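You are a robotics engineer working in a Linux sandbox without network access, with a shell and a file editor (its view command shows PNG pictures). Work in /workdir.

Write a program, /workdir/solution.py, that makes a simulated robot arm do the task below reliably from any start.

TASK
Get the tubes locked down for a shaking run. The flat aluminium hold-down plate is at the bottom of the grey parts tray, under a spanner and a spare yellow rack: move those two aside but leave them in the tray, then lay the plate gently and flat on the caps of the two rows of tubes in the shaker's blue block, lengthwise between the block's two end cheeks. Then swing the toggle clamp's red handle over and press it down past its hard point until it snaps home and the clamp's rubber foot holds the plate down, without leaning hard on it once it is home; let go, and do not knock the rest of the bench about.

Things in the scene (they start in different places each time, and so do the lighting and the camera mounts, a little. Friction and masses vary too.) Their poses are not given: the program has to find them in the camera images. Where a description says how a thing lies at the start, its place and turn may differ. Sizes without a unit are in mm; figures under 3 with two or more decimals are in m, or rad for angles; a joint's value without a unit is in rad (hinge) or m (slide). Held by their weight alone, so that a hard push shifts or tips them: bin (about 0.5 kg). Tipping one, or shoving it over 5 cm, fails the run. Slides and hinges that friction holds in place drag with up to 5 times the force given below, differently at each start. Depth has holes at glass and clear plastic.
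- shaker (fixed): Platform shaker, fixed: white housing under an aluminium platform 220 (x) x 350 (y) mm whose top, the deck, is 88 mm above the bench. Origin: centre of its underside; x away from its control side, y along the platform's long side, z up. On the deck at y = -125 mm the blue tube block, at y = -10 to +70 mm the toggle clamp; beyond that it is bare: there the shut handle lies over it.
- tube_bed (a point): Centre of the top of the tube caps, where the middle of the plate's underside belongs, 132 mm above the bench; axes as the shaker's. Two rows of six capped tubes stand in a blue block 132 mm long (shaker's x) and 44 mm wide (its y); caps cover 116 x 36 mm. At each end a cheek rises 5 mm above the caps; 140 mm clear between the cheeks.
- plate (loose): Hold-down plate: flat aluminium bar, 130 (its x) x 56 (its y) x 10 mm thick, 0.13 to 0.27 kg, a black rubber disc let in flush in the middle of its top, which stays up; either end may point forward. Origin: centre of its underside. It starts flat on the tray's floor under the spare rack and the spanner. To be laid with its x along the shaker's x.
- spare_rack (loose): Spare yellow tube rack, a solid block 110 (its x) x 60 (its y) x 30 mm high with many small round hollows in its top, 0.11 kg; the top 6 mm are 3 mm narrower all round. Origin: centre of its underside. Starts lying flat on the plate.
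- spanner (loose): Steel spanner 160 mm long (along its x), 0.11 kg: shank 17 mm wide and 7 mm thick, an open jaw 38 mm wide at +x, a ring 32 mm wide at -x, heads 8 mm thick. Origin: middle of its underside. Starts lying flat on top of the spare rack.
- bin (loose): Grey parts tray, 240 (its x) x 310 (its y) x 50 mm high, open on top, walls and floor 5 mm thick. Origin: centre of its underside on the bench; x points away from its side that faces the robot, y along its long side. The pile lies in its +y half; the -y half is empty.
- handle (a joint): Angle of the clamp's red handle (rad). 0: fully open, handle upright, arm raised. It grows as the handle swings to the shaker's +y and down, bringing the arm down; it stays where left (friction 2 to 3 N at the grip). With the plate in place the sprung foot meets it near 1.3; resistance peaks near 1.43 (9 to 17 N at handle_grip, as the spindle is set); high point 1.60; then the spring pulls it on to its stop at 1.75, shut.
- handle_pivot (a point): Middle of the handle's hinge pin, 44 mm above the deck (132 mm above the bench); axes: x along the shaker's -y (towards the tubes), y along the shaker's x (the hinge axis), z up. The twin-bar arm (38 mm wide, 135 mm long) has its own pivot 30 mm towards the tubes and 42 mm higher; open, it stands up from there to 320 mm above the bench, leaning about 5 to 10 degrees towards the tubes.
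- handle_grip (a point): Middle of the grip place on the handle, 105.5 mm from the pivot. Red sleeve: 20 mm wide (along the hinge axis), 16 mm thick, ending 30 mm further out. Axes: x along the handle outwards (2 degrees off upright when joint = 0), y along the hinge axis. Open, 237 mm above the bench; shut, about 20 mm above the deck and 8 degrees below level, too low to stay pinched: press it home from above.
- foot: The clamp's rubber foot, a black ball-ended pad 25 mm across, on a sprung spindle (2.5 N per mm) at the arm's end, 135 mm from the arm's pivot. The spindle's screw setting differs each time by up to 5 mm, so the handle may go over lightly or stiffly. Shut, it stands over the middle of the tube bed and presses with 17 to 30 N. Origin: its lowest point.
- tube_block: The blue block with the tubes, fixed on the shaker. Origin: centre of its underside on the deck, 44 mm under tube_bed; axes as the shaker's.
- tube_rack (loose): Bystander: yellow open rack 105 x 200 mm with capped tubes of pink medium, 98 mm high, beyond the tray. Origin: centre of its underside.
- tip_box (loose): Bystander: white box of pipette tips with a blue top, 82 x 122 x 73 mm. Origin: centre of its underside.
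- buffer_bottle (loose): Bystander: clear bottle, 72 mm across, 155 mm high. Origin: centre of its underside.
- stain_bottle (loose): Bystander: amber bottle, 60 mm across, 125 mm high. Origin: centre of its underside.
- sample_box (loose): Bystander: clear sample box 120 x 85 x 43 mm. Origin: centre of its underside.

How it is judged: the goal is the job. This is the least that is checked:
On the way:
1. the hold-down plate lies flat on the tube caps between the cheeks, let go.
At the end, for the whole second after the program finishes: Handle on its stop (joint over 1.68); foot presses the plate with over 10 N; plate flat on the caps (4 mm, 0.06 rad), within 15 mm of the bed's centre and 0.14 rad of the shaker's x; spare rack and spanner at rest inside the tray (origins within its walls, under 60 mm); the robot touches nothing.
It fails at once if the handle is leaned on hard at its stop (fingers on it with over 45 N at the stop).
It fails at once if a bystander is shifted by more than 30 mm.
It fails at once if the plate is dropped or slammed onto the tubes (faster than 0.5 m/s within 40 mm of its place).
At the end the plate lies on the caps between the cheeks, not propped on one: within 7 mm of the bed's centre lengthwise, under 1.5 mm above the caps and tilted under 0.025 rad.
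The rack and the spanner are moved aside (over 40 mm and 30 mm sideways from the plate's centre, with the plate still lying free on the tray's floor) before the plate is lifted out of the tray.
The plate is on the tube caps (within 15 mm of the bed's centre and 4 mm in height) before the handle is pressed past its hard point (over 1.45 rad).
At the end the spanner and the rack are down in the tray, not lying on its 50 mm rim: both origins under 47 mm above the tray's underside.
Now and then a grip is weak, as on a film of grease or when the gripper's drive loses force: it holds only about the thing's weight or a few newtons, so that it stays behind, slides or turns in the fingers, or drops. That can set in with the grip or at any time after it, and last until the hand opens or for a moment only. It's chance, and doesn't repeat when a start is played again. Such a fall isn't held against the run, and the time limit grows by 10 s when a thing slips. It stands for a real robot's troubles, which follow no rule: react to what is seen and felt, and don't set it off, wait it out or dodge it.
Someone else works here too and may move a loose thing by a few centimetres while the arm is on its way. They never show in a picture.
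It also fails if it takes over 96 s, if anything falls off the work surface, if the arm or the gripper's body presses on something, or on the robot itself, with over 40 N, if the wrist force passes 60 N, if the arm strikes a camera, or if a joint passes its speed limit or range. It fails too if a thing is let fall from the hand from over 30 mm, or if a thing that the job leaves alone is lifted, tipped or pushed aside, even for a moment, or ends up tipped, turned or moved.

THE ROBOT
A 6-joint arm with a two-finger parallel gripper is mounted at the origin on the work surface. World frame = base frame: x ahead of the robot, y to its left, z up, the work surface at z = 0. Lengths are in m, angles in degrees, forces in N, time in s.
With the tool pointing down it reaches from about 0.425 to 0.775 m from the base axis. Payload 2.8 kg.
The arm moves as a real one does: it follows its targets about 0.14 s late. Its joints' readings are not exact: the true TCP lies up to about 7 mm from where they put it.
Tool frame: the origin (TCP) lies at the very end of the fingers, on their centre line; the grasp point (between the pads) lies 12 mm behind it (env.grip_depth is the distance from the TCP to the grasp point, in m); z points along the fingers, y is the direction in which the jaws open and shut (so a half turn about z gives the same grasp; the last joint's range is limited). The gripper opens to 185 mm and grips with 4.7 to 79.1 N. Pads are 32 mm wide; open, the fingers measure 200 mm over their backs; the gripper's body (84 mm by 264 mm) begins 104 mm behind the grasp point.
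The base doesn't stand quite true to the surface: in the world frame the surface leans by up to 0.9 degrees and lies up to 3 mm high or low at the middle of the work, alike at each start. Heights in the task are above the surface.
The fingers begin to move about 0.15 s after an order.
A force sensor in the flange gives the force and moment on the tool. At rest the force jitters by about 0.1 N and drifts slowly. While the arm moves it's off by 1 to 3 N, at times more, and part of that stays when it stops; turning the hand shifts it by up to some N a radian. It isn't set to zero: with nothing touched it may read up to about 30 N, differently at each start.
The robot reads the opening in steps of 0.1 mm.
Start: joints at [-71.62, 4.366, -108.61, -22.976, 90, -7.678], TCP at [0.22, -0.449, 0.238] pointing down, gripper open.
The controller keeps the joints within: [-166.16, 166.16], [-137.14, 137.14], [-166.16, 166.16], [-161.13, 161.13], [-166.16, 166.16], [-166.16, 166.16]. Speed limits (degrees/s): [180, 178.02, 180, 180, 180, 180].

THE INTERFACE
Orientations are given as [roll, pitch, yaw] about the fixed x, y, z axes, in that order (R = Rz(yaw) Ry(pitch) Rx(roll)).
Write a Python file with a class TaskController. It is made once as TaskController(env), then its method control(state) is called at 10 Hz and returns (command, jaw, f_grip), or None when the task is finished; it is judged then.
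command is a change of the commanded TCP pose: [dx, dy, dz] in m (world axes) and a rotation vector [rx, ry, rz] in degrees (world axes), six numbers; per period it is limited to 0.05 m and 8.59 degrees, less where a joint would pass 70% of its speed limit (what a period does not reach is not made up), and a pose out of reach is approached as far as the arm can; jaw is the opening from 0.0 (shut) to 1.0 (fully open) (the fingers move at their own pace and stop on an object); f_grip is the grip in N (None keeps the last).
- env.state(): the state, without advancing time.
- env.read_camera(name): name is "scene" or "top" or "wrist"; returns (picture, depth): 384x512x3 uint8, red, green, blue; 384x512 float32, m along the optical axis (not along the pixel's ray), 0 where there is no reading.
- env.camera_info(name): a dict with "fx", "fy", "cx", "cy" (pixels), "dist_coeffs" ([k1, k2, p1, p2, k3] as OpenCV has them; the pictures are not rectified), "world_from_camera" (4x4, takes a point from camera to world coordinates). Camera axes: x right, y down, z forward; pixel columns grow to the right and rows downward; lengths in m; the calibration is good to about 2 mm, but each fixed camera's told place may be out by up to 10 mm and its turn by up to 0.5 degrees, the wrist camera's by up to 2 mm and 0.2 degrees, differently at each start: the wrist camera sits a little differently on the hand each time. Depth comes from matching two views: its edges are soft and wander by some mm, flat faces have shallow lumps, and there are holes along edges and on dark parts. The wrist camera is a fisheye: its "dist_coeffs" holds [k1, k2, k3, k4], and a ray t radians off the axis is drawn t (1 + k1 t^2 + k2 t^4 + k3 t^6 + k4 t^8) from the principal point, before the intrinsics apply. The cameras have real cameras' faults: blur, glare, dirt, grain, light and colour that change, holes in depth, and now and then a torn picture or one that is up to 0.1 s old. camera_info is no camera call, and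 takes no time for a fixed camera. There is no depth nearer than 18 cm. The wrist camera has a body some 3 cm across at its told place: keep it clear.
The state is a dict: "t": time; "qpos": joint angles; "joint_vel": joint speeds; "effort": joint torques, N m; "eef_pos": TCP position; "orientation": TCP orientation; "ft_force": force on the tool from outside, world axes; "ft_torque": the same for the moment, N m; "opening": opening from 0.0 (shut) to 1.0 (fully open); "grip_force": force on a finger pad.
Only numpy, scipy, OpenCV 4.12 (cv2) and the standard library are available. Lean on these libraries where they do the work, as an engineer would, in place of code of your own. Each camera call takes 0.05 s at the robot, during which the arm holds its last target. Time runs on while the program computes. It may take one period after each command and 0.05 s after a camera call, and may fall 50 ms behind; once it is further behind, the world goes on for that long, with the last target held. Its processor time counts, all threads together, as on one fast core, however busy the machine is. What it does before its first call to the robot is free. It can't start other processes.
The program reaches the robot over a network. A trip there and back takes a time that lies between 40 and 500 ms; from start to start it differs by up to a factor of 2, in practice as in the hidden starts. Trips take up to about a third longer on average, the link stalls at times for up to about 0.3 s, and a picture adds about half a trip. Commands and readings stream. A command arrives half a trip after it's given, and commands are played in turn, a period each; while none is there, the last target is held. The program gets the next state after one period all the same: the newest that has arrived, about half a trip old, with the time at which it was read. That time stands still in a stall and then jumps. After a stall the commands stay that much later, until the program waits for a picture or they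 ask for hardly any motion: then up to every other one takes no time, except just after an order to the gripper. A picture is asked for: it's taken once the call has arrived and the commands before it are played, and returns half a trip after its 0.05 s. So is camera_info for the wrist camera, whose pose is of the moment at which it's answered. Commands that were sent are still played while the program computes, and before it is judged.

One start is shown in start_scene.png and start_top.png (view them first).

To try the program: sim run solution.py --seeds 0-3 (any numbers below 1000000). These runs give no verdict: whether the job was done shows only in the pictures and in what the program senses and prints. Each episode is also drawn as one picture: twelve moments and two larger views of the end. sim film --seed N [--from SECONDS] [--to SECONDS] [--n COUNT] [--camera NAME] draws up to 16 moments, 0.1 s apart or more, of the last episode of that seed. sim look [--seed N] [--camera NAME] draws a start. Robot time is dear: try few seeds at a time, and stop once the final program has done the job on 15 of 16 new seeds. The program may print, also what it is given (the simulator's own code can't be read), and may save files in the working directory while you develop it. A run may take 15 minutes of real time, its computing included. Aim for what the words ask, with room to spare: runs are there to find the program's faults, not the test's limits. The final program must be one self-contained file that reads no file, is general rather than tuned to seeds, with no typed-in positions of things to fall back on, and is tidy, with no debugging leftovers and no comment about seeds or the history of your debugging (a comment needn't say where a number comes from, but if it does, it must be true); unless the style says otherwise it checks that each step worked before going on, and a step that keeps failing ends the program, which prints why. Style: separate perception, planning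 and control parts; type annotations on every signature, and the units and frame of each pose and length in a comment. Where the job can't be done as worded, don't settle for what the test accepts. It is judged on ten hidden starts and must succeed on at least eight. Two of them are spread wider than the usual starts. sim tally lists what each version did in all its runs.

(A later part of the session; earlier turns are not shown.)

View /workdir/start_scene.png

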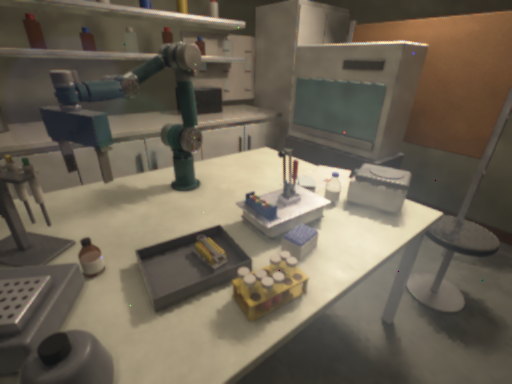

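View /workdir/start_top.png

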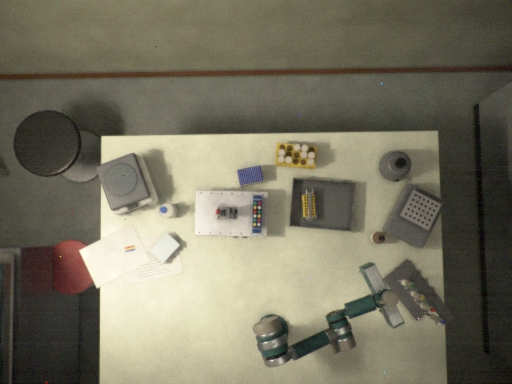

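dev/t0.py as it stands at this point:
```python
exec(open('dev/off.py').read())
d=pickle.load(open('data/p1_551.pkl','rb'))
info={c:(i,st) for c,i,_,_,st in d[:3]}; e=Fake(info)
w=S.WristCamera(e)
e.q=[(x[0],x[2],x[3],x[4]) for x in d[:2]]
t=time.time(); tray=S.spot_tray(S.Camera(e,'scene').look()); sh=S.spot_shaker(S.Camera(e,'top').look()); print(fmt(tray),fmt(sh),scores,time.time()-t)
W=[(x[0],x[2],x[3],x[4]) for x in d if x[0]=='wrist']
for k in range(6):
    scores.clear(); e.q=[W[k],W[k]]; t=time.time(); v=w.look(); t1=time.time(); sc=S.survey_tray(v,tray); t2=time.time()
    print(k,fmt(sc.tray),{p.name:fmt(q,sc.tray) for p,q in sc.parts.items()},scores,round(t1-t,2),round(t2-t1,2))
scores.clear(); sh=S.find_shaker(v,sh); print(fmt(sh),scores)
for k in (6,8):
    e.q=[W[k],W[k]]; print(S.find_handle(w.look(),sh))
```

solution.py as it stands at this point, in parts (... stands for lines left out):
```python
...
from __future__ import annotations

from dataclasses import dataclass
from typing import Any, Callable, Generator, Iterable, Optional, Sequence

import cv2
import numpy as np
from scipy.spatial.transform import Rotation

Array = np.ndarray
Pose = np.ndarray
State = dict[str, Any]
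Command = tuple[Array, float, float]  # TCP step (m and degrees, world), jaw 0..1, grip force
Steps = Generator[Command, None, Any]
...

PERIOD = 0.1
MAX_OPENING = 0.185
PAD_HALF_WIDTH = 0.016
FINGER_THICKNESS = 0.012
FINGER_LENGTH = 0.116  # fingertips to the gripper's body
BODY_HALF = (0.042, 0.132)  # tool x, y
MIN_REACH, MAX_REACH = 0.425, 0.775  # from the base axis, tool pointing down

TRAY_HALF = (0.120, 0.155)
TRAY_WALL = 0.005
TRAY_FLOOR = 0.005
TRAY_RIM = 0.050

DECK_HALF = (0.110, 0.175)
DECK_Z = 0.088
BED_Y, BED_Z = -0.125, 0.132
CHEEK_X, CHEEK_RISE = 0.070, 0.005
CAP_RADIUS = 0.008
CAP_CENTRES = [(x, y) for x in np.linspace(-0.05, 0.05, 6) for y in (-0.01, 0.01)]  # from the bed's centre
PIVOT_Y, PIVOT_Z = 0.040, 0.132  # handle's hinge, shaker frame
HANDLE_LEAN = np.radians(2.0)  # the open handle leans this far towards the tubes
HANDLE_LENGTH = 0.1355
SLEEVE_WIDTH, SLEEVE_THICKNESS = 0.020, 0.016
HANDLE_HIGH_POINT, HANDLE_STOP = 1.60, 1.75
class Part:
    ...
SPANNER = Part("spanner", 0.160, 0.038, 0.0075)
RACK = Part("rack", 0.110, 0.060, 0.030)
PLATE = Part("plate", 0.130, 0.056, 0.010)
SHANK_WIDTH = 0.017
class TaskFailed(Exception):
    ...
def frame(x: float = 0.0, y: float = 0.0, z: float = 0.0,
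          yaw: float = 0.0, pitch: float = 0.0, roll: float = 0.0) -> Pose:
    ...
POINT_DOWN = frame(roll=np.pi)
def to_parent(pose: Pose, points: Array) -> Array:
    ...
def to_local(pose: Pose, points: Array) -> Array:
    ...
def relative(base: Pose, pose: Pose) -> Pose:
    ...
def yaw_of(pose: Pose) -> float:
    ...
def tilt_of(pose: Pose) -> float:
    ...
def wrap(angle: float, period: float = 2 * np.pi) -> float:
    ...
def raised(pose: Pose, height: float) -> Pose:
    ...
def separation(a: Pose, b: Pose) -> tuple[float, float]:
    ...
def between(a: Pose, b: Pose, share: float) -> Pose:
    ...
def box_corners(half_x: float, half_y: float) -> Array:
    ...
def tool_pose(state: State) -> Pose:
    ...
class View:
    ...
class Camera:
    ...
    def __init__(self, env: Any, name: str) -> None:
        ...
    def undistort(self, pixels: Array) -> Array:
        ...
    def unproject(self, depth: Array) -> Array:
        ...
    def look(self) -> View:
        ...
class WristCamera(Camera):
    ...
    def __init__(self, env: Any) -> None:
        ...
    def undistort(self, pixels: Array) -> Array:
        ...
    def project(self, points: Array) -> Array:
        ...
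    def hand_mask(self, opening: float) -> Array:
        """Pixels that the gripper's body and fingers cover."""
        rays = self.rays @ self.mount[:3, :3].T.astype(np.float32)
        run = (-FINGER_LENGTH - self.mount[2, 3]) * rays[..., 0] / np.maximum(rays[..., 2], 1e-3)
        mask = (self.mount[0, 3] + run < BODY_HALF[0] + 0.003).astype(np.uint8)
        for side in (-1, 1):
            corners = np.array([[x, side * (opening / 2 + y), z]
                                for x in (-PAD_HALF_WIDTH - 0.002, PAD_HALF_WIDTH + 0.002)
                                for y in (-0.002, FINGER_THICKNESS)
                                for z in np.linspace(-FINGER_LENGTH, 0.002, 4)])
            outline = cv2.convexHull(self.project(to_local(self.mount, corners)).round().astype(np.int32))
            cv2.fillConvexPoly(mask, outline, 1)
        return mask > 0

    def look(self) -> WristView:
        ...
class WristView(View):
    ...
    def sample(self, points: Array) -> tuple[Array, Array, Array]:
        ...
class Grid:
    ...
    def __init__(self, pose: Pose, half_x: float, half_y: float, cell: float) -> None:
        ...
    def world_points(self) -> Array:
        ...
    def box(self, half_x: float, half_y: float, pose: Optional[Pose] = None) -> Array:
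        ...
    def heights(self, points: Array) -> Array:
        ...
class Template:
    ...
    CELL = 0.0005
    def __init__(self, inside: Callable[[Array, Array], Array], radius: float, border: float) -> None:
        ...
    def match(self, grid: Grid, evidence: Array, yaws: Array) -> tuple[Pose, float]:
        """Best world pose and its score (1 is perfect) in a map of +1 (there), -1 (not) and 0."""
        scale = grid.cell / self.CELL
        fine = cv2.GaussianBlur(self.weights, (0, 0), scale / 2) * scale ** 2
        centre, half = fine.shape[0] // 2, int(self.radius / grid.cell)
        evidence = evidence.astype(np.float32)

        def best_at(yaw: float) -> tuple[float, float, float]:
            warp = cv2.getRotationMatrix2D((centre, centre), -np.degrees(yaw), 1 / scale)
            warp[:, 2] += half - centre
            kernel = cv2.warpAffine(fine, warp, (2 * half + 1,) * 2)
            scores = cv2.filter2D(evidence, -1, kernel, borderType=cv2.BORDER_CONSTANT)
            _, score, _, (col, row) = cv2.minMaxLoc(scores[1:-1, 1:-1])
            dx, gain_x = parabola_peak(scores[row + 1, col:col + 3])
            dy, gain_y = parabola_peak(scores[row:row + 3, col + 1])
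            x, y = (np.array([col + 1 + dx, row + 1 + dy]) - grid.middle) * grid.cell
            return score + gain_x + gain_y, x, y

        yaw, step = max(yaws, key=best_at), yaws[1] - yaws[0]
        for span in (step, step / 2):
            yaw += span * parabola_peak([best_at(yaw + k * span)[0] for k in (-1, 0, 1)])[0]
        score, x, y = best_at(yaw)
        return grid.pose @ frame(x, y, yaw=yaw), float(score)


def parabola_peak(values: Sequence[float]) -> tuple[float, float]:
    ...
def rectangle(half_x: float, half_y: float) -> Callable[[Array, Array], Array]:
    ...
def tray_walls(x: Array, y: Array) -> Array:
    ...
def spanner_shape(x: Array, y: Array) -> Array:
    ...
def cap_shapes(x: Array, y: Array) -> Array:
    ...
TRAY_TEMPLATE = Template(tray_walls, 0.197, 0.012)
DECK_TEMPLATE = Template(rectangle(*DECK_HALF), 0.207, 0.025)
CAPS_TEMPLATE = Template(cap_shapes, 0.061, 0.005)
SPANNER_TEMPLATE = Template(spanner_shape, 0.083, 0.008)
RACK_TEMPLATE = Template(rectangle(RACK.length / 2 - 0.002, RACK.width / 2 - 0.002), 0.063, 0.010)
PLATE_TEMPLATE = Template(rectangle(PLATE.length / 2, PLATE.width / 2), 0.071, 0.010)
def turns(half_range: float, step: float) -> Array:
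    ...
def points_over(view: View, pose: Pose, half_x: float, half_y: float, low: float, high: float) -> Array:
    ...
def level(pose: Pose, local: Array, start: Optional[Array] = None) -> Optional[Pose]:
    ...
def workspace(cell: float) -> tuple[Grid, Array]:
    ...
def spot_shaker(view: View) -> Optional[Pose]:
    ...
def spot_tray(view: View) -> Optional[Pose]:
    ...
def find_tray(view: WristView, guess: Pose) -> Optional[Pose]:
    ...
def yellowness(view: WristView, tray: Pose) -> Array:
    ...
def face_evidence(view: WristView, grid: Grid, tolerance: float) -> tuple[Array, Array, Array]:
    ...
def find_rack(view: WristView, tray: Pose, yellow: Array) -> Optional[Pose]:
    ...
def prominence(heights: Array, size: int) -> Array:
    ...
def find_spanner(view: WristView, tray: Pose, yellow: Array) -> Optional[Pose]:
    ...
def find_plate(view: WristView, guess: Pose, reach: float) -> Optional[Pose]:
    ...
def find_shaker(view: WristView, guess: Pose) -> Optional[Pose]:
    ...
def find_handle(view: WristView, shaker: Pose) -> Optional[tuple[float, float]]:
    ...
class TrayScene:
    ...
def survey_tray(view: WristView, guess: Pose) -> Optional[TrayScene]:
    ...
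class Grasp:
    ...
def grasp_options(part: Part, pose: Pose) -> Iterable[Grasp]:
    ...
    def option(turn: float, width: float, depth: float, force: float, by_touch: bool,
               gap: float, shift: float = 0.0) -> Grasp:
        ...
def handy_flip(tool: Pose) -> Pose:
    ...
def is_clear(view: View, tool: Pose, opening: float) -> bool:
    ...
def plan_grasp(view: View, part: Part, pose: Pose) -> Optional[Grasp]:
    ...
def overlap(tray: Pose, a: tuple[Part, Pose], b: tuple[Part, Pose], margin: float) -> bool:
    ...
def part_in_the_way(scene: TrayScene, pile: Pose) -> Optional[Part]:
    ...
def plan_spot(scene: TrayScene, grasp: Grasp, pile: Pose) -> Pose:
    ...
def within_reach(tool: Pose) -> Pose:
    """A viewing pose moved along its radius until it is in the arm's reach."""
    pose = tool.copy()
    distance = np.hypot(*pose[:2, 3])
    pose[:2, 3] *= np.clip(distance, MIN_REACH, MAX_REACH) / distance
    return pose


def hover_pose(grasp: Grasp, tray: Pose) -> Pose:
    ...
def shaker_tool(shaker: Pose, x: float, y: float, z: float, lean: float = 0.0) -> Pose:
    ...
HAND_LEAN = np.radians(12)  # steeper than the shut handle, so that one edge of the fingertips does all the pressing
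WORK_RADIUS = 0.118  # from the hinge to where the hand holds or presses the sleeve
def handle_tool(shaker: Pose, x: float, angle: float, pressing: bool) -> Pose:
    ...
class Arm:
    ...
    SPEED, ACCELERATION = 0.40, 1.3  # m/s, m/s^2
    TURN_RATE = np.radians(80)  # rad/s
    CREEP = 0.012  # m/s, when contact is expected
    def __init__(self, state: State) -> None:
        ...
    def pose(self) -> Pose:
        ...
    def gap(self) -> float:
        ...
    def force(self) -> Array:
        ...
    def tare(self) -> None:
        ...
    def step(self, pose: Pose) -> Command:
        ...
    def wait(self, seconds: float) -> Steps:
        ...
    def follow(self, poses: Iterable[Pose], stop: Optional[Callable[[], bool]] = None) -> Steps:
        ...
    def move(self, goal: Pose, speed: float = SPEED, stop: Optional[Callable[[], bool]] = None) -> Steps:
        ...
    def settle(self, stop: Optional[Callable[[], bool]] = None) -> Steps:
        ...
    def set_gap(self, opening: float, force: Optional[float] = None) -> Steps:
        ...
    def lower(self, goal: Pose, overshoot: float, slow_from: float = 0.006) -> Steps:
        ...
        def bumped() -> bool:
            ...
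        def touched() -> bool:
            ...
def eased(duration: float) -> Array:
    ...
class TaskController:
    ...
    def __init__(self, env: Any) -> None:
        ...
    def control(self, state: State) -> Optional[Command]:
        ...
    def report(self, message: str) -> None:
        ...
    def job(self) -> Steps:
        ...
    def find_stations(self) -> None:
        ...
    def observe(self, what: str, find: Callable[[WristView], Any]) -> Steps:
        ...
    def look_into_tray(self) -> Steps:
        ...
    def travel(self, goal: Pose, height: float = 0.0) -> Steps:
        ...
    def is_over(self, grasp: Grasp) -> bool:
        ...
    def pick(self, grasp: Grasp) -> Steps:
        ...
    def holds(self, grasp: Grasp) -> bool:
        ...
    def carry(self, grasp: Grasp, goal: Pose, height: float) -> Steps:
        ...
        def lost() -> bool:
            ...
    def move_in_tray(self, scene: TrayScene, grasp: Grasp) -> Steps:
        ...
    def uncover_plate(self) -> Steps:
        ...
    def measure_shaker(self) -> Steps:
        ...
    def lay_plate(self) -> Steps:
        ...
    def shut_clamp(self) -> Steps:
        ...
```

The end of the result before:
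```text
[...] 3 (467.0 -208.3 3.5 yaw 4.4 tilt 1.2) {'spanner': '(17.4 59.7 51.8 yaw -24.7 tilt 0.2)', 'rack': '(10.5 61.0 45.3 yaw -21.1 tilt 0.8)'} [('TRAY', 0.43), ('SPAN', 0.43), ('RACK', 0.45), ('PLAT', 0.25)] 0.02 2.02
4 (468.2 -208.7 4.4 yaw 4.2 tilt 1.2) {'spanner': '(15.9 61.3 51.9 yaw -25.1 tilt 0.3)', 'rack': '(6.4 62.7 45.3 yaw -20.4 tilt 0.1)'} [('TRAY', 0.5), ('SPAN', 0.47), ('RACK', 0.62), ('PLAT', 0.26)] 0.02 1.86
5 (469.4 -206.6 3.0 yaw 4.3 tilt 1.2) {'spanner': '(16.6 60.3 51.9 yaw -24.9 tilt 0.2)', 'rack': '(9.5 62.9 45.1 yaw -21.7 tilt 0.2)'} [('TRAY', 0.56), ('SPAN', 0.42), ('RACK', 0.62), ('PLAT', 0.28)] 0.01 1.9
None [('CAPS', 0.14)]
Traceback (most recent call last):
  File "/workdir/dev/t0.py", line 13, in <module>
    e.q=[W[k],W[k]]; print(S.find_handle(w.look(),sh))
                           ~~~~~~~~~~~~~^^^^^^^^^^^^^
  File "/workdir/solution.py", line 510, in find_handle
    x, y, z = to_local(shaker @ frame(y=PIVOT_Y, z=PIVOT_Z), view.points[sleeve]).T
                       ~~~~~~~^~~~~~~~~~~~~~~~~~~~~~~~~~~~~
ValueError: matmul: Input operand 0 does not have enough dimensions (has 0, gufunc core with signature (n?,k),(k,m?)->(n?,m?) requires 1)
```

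```bash
cd /workdir; cat > dev/t1.py <<'E'
src=open('dev/t0.py').read().split('for k in range(6)')[0]; exec(src)
import cProfile,pstats
e.q=[W[1],W[1]]; v=w.look()
cProfile.run('S.survey_tray(v,tray)','/tmp/p'); pstats.Stats('/tmp/p').sort_stats('tottime').print_stats(8)
ims=[]
def m2(s,g,e,y):
    r=_m(s,g,e,y); im=cv2.cvtColor((np.clip(e,-1,1)*100+128).astype('u1'),cv2.COLOR_GRAY2BGR)
    L=S.relative(g.pose,r[0]); sh=(s.weights>0).astype('u1'); cs,_=cv2.findContours(sh,cv2.RETR_LIST,cv2.CHAIN_APPROX_NONE)
    f=420/max(im.shape); im=cv2.resize(im,None,fx=f,fy=f,interpolation=cv2.INTER_NEAREST)
    for c in cs:
        p=(c[:,0]-sh.shape[0]//2)*s.CELL; q=((p@L[:2,:2].T+L[:2,3])/g.cell+g.middle+0.5)*f; cv2.polylines(im,[q.astype('i4')],True,(0,0,255))
    o=np.zeros((424,424,3),'u1'); o[:im.shape[0],:im.shape[1]]=im; ims.append(o); return r
S.Template.match=m2
for k in (1,3):
    e.q=[W[k],W[k]]; S.survey_tray(w.look(),tray)
e.q=[W[5],W[5]]; S.find_shaker(w.look(),sh)
ims+=[ims[0]*0]*3
cv2.imwrite('m.png',np.vstack([np.hstack(ims[i:i+4]) for i in (0,4,8)]))
E
OMP_NUM_THREADS=1 OPENBLAS_NUM_THREADS=1 python3 dev/t1.py
```

View /workdir/m.png

```text
(457.0 -207.7 0.0 yaw 3.8 tilt 0.0) (549.4 149.0 0.0 yaw -10.6 tilt 0.0) [('TRAY', 0.47), ('DECK', 0.84)] 1.1682772636413574
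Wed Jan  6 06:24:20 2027    /tmp/p

         5325 function calls in 2.481 seconds

   Ordered by: internal time
   List reduced from 173 to 8 due to restriction <8>

   ncalls  tottime  percall  cumtime  percall filename:lineno(function)
      174    2.274    0.013    2.274    0.013 {filter2D}
      174    0.049    0.000    0.049    0.000 {warpAffine}
       13    0.017    0.001    0.017    0.001 /workdir/solution.py:102(to_local)
      174    0.017    0.000    2.380    0.014 /workdir/solution.py:304(best_at)
        3    0.014    0.005    0.024    0.008 /workdir/solution.py:275(heights)
        4    0.009    0.002    0.009    0.002 {GaussianBlur}
        3    0.008    0.003    0.021    0.007 /workdir/solution.py:360(points_over)
      174    0.008    0.000    0.008    0.000 {getRotationMatrix2D}
```

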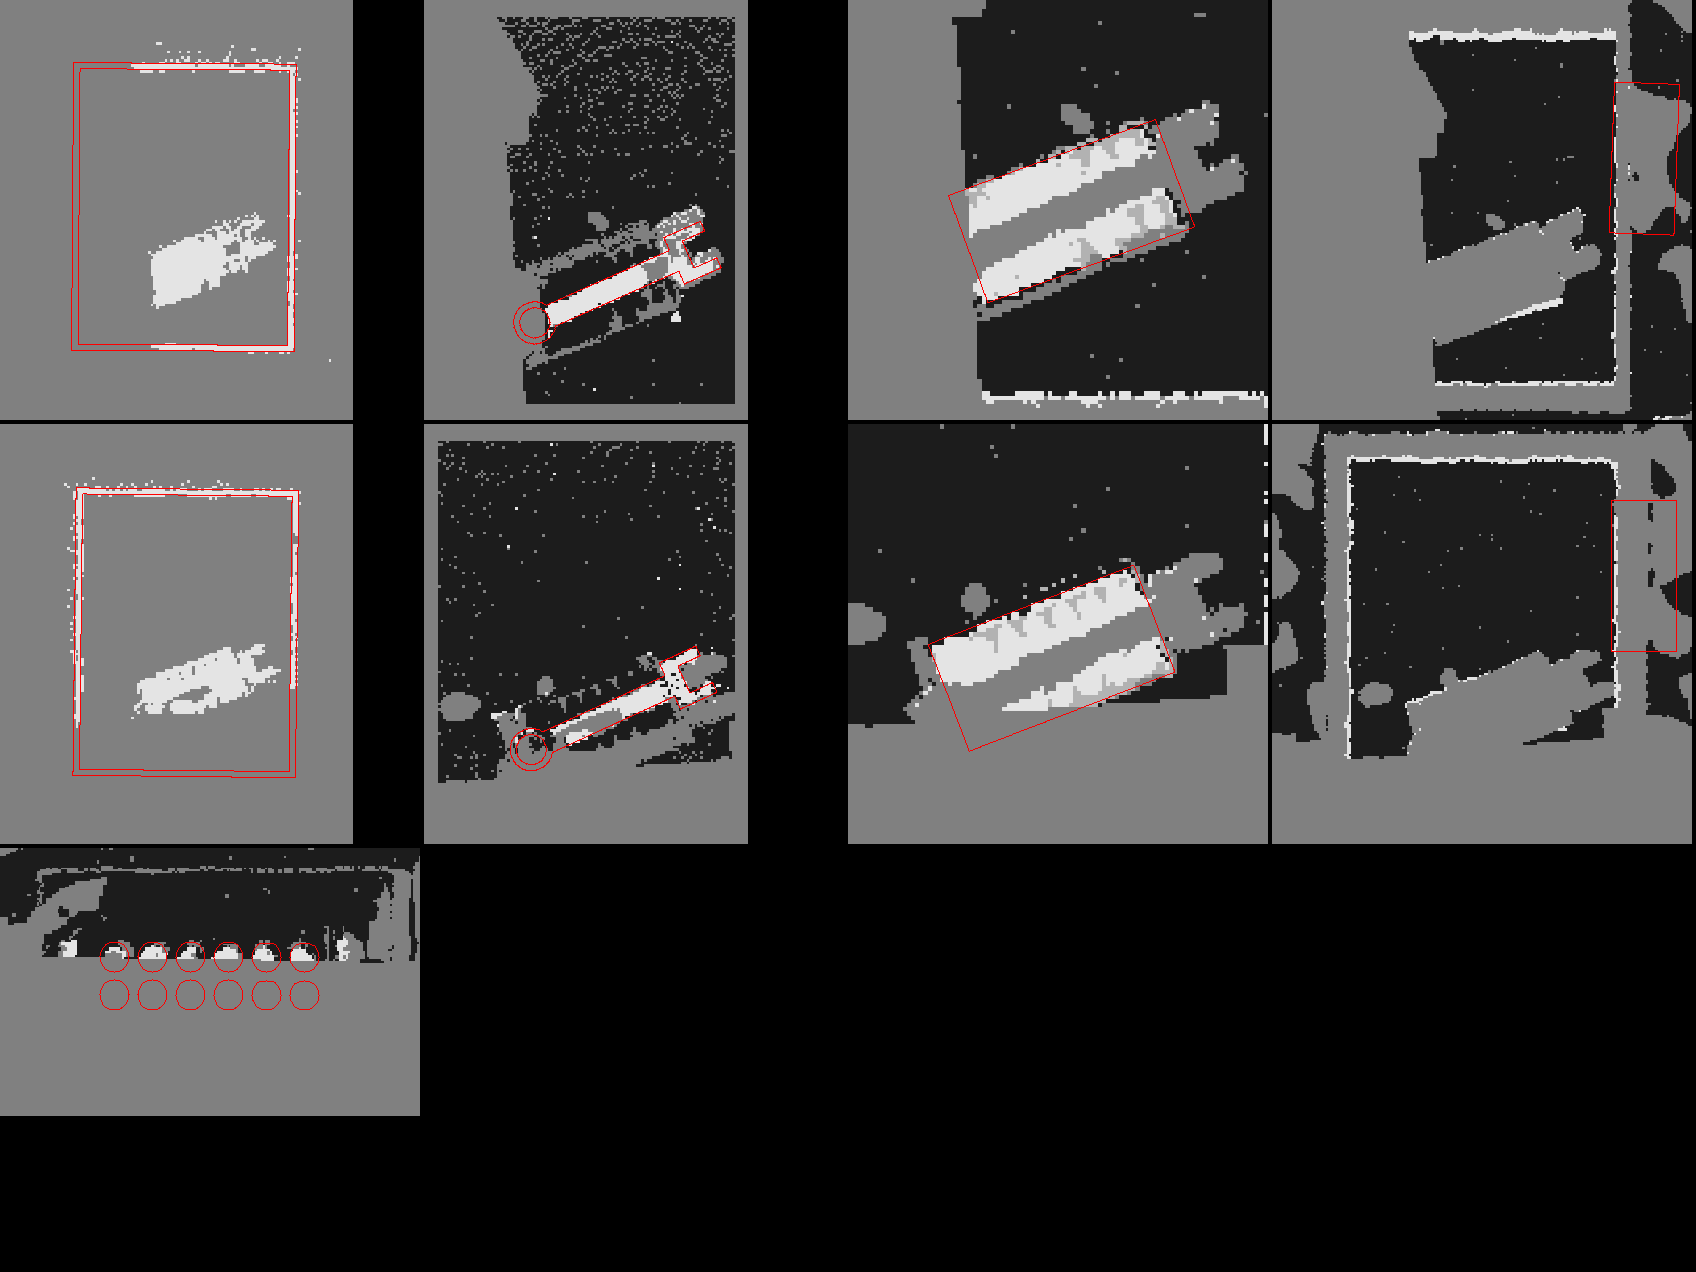

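```bash
cd /workdir; python3 - <<'E'
s=open('solution.py').read()
def rep(a,b):
    global s
    assert s.count(a)==1,a
    s=s.replace(a,b)
rep("""        run = (-FINGER_LENGTH - self.mount[2, 3]) * rays[..., 0] / np.maximum(rays[..., 2], 1e-3)
        mask = (self.mount[0, 3] + run < BODY_HALF[0] + 0.003).astype(np.uint8)
""","""        mask = (rays[..., 0] < -BODY_SIGHT_LINE * rays[..., 2]).astype(np.uint8)
""")
rep("MIN_REACH, MAX","BODY_SIGHT_LINE = 0.70  # the body hides the wrist camera's rays beyond this -x / z, tool frame\nMIN_REACH, MAX")
rep("from scipy.spatial","from scipy import fft\nfrom scipy.spatial")
rep("""        evidence = evidence.astype(np.float32)

""","""        rows, cols = evidence.shape
        padded = [fft.next_fast_len(max(n + half, 2 * half + 1), real=True) for n in (rows, cols)]
        spectrum = fft.rfft2(evidence.astype(np.float32), padded)

""")
rep("""            scores = cv2.filter2D(evidence, -1, kernel, borderType=cv2.BORDER_CONSTANT)
""","""            scores = fft.irfft2(spectrum * fft.rfft2(kernel[::-1, ::-1], padded), padded)
            scores = scores[half:half + rows, half:half + cols]
""")
open('solution.py','w').write(s)
E
export OMP_NUM_THREADS=1 OPENBLAS_NUM_THREADS=1; python3 dev/t0.py; python3 dev/t1.py
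```

View /workdir/m.png

```text
(457.0 -207.7 0.0 yaw 3.8 tilt 0.0) (549.4 149.0 0.0 yaw -10.6 tilt 0.0) [('TRAY', 0.47), ('DECK', 0.84)] 1.4538874626159668
0 (464.6 -211.0 3.8 yaw 4.4 tilt 0.9) {'spanner': '(16.6 60.2 52.0 yaw -24.7 tilt 0.4)', 'rack': '(7.3 63.7 45.0 yaw -21.9 tilt 0.1)'} [('TRAY', 0.47), ('SPAN', 0.6), ('RACK', 0.64), ('PLAT', 0.26)] 0.05 2.34
1 (465.0 -210.3 2.6 yaw 4.2 tilt 0.9) {'spanner': '(20.3 58.3 51.9 yaw -24.0 tilt 0.6)', 'rack': '(14.7 61.1 45.2 yaw -20.1 tilt 0.1)'} [('TRAY', 0.4), ('SPAN', 0.52), ('RACK', 0.47), ('PLAT', 0.32)] 0.06 2.28
2 (465.5 -210.5 2.9 yaw 4.1 tilt 1.0) {'spanner': '(20.4 58.5 51.9 yaw -24.0 tilt 0.4)', 'rack': '(12.4 60.7 45.1 yaw -21.4 tilt 0.2)'} [('TRAY', 0.4), ('SPAN', 0.6), ('RACK', 0.51), ('PLAT', 0.27)] 0.01 1.85
3 (467.0 -208.3 3.5 yaw 4.4 tilt 1.2) {'spanner': '(17.4 59.7 51.8 yaw -24.7 tilt 0.2)', 'rack': '(10.5 61.0 45.3 yaw -21.1 tilt 0.8)'} [('TRAY', 0.43), ('SPAN', 0.43), ('RACK', 0.45), ('PLAT', 0.25)] 0.02 2.22
4 (468.2 -208.7 4.4 yaw 4.2 tilt 1.2) {'spanner': '(15.9 61.3 51.9 yaw -25.1 tilt 0.3)', 'rack': '(6.4 62.7 45.3 yaw -20.4 tilt 0.1)'} [('TRAY', 0.5), ('SPAN', 0.47), ('RACK', 0.62), ('PLAT', 0.26)] 0.02 2.2
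5 (469.4 -206.6 3.0 yaw 4.3 tilt 1.2) {'spanner': '(16.6 60.3 51.9 yaw -24.9 tilt 0.2)', 'rack': '(9.5 62.9 45.1 yaw -21.7 tilt 0.2)'} [('TRAY', 0.56), ('SPAN', 0.42), ('RACK', 0.62), ('PLAT', 0.28)] 0.02 2.27
None [('CAPS', 0.14)]
(457.0 -207.7 0.0 yaw 3.8 tilt 0.0) (549.4 149.0 0.0 yaw -10.6 tilt 0.0) [('TRAY', 0.47), ('DECK', 0.84)] 0.8040878772735596
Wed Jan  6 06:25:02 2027    /tmp/p

         5325 function calls in 1.828 seconds

   Ordered by: internal time
   List reduced from 173 to 8 due to restriction <8>

   ncalls  tottime  percall  cumtime  percall filename:lineno(function)
      174    1.694    0.010    1.694    0.010 {filter2D}
      174    0.033    0.000    0.033    0.000 {warpAffine}
      174    0.014    0.000    1.771    0.010 /workdir/solution.py:304(best_at)
       13    0.010    0.001    0.010    0.001 /workdir/solution.py:102(to_local)
        3    0.007    0.002    0.012    0.004 /workdir/solution.py:275(heights)
      174    0.006    0.000    0.006    0.000 {getRotationMatrix2D}
      356    0.006    0.000    0.017    0.000 /workdir/solution.py:322(parabola_peak)
      174    0.006    0.000    0.006    0.000 {minMaxLoc}


Traceback (most recent call last):
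  File "<stdin>", line 10, in <module>
  File "<stdin>", line 4, in rep
AssertionError: MIN_REACH, MAX
Traceback (most recent call last):
  File "/workdir/dev/t0.py", line 13, in <module>
    e.q=[W[k],W[k]]; print(S.find_handle(w.look(),sh))
                           ~~~~~~~~~~~~~^^^^^^^^^^^^^
  File "/workdir/solution.py", line 510, in find_handle
    x, y, z = to_local(shaker @ frame(y=PIVOT_Y, z=PIVOT_Z), view.points[sleeve]).T
                       ~~~~~~~^~~~~~~~~~~~~~~~~~~~~~~~~~~~~
ValueError: matmul: Input operand 0 does not have enough dimensions (has 0, gufunc core with signature (n?,k),(k,m?)->(n?,m?) requires 1)
```

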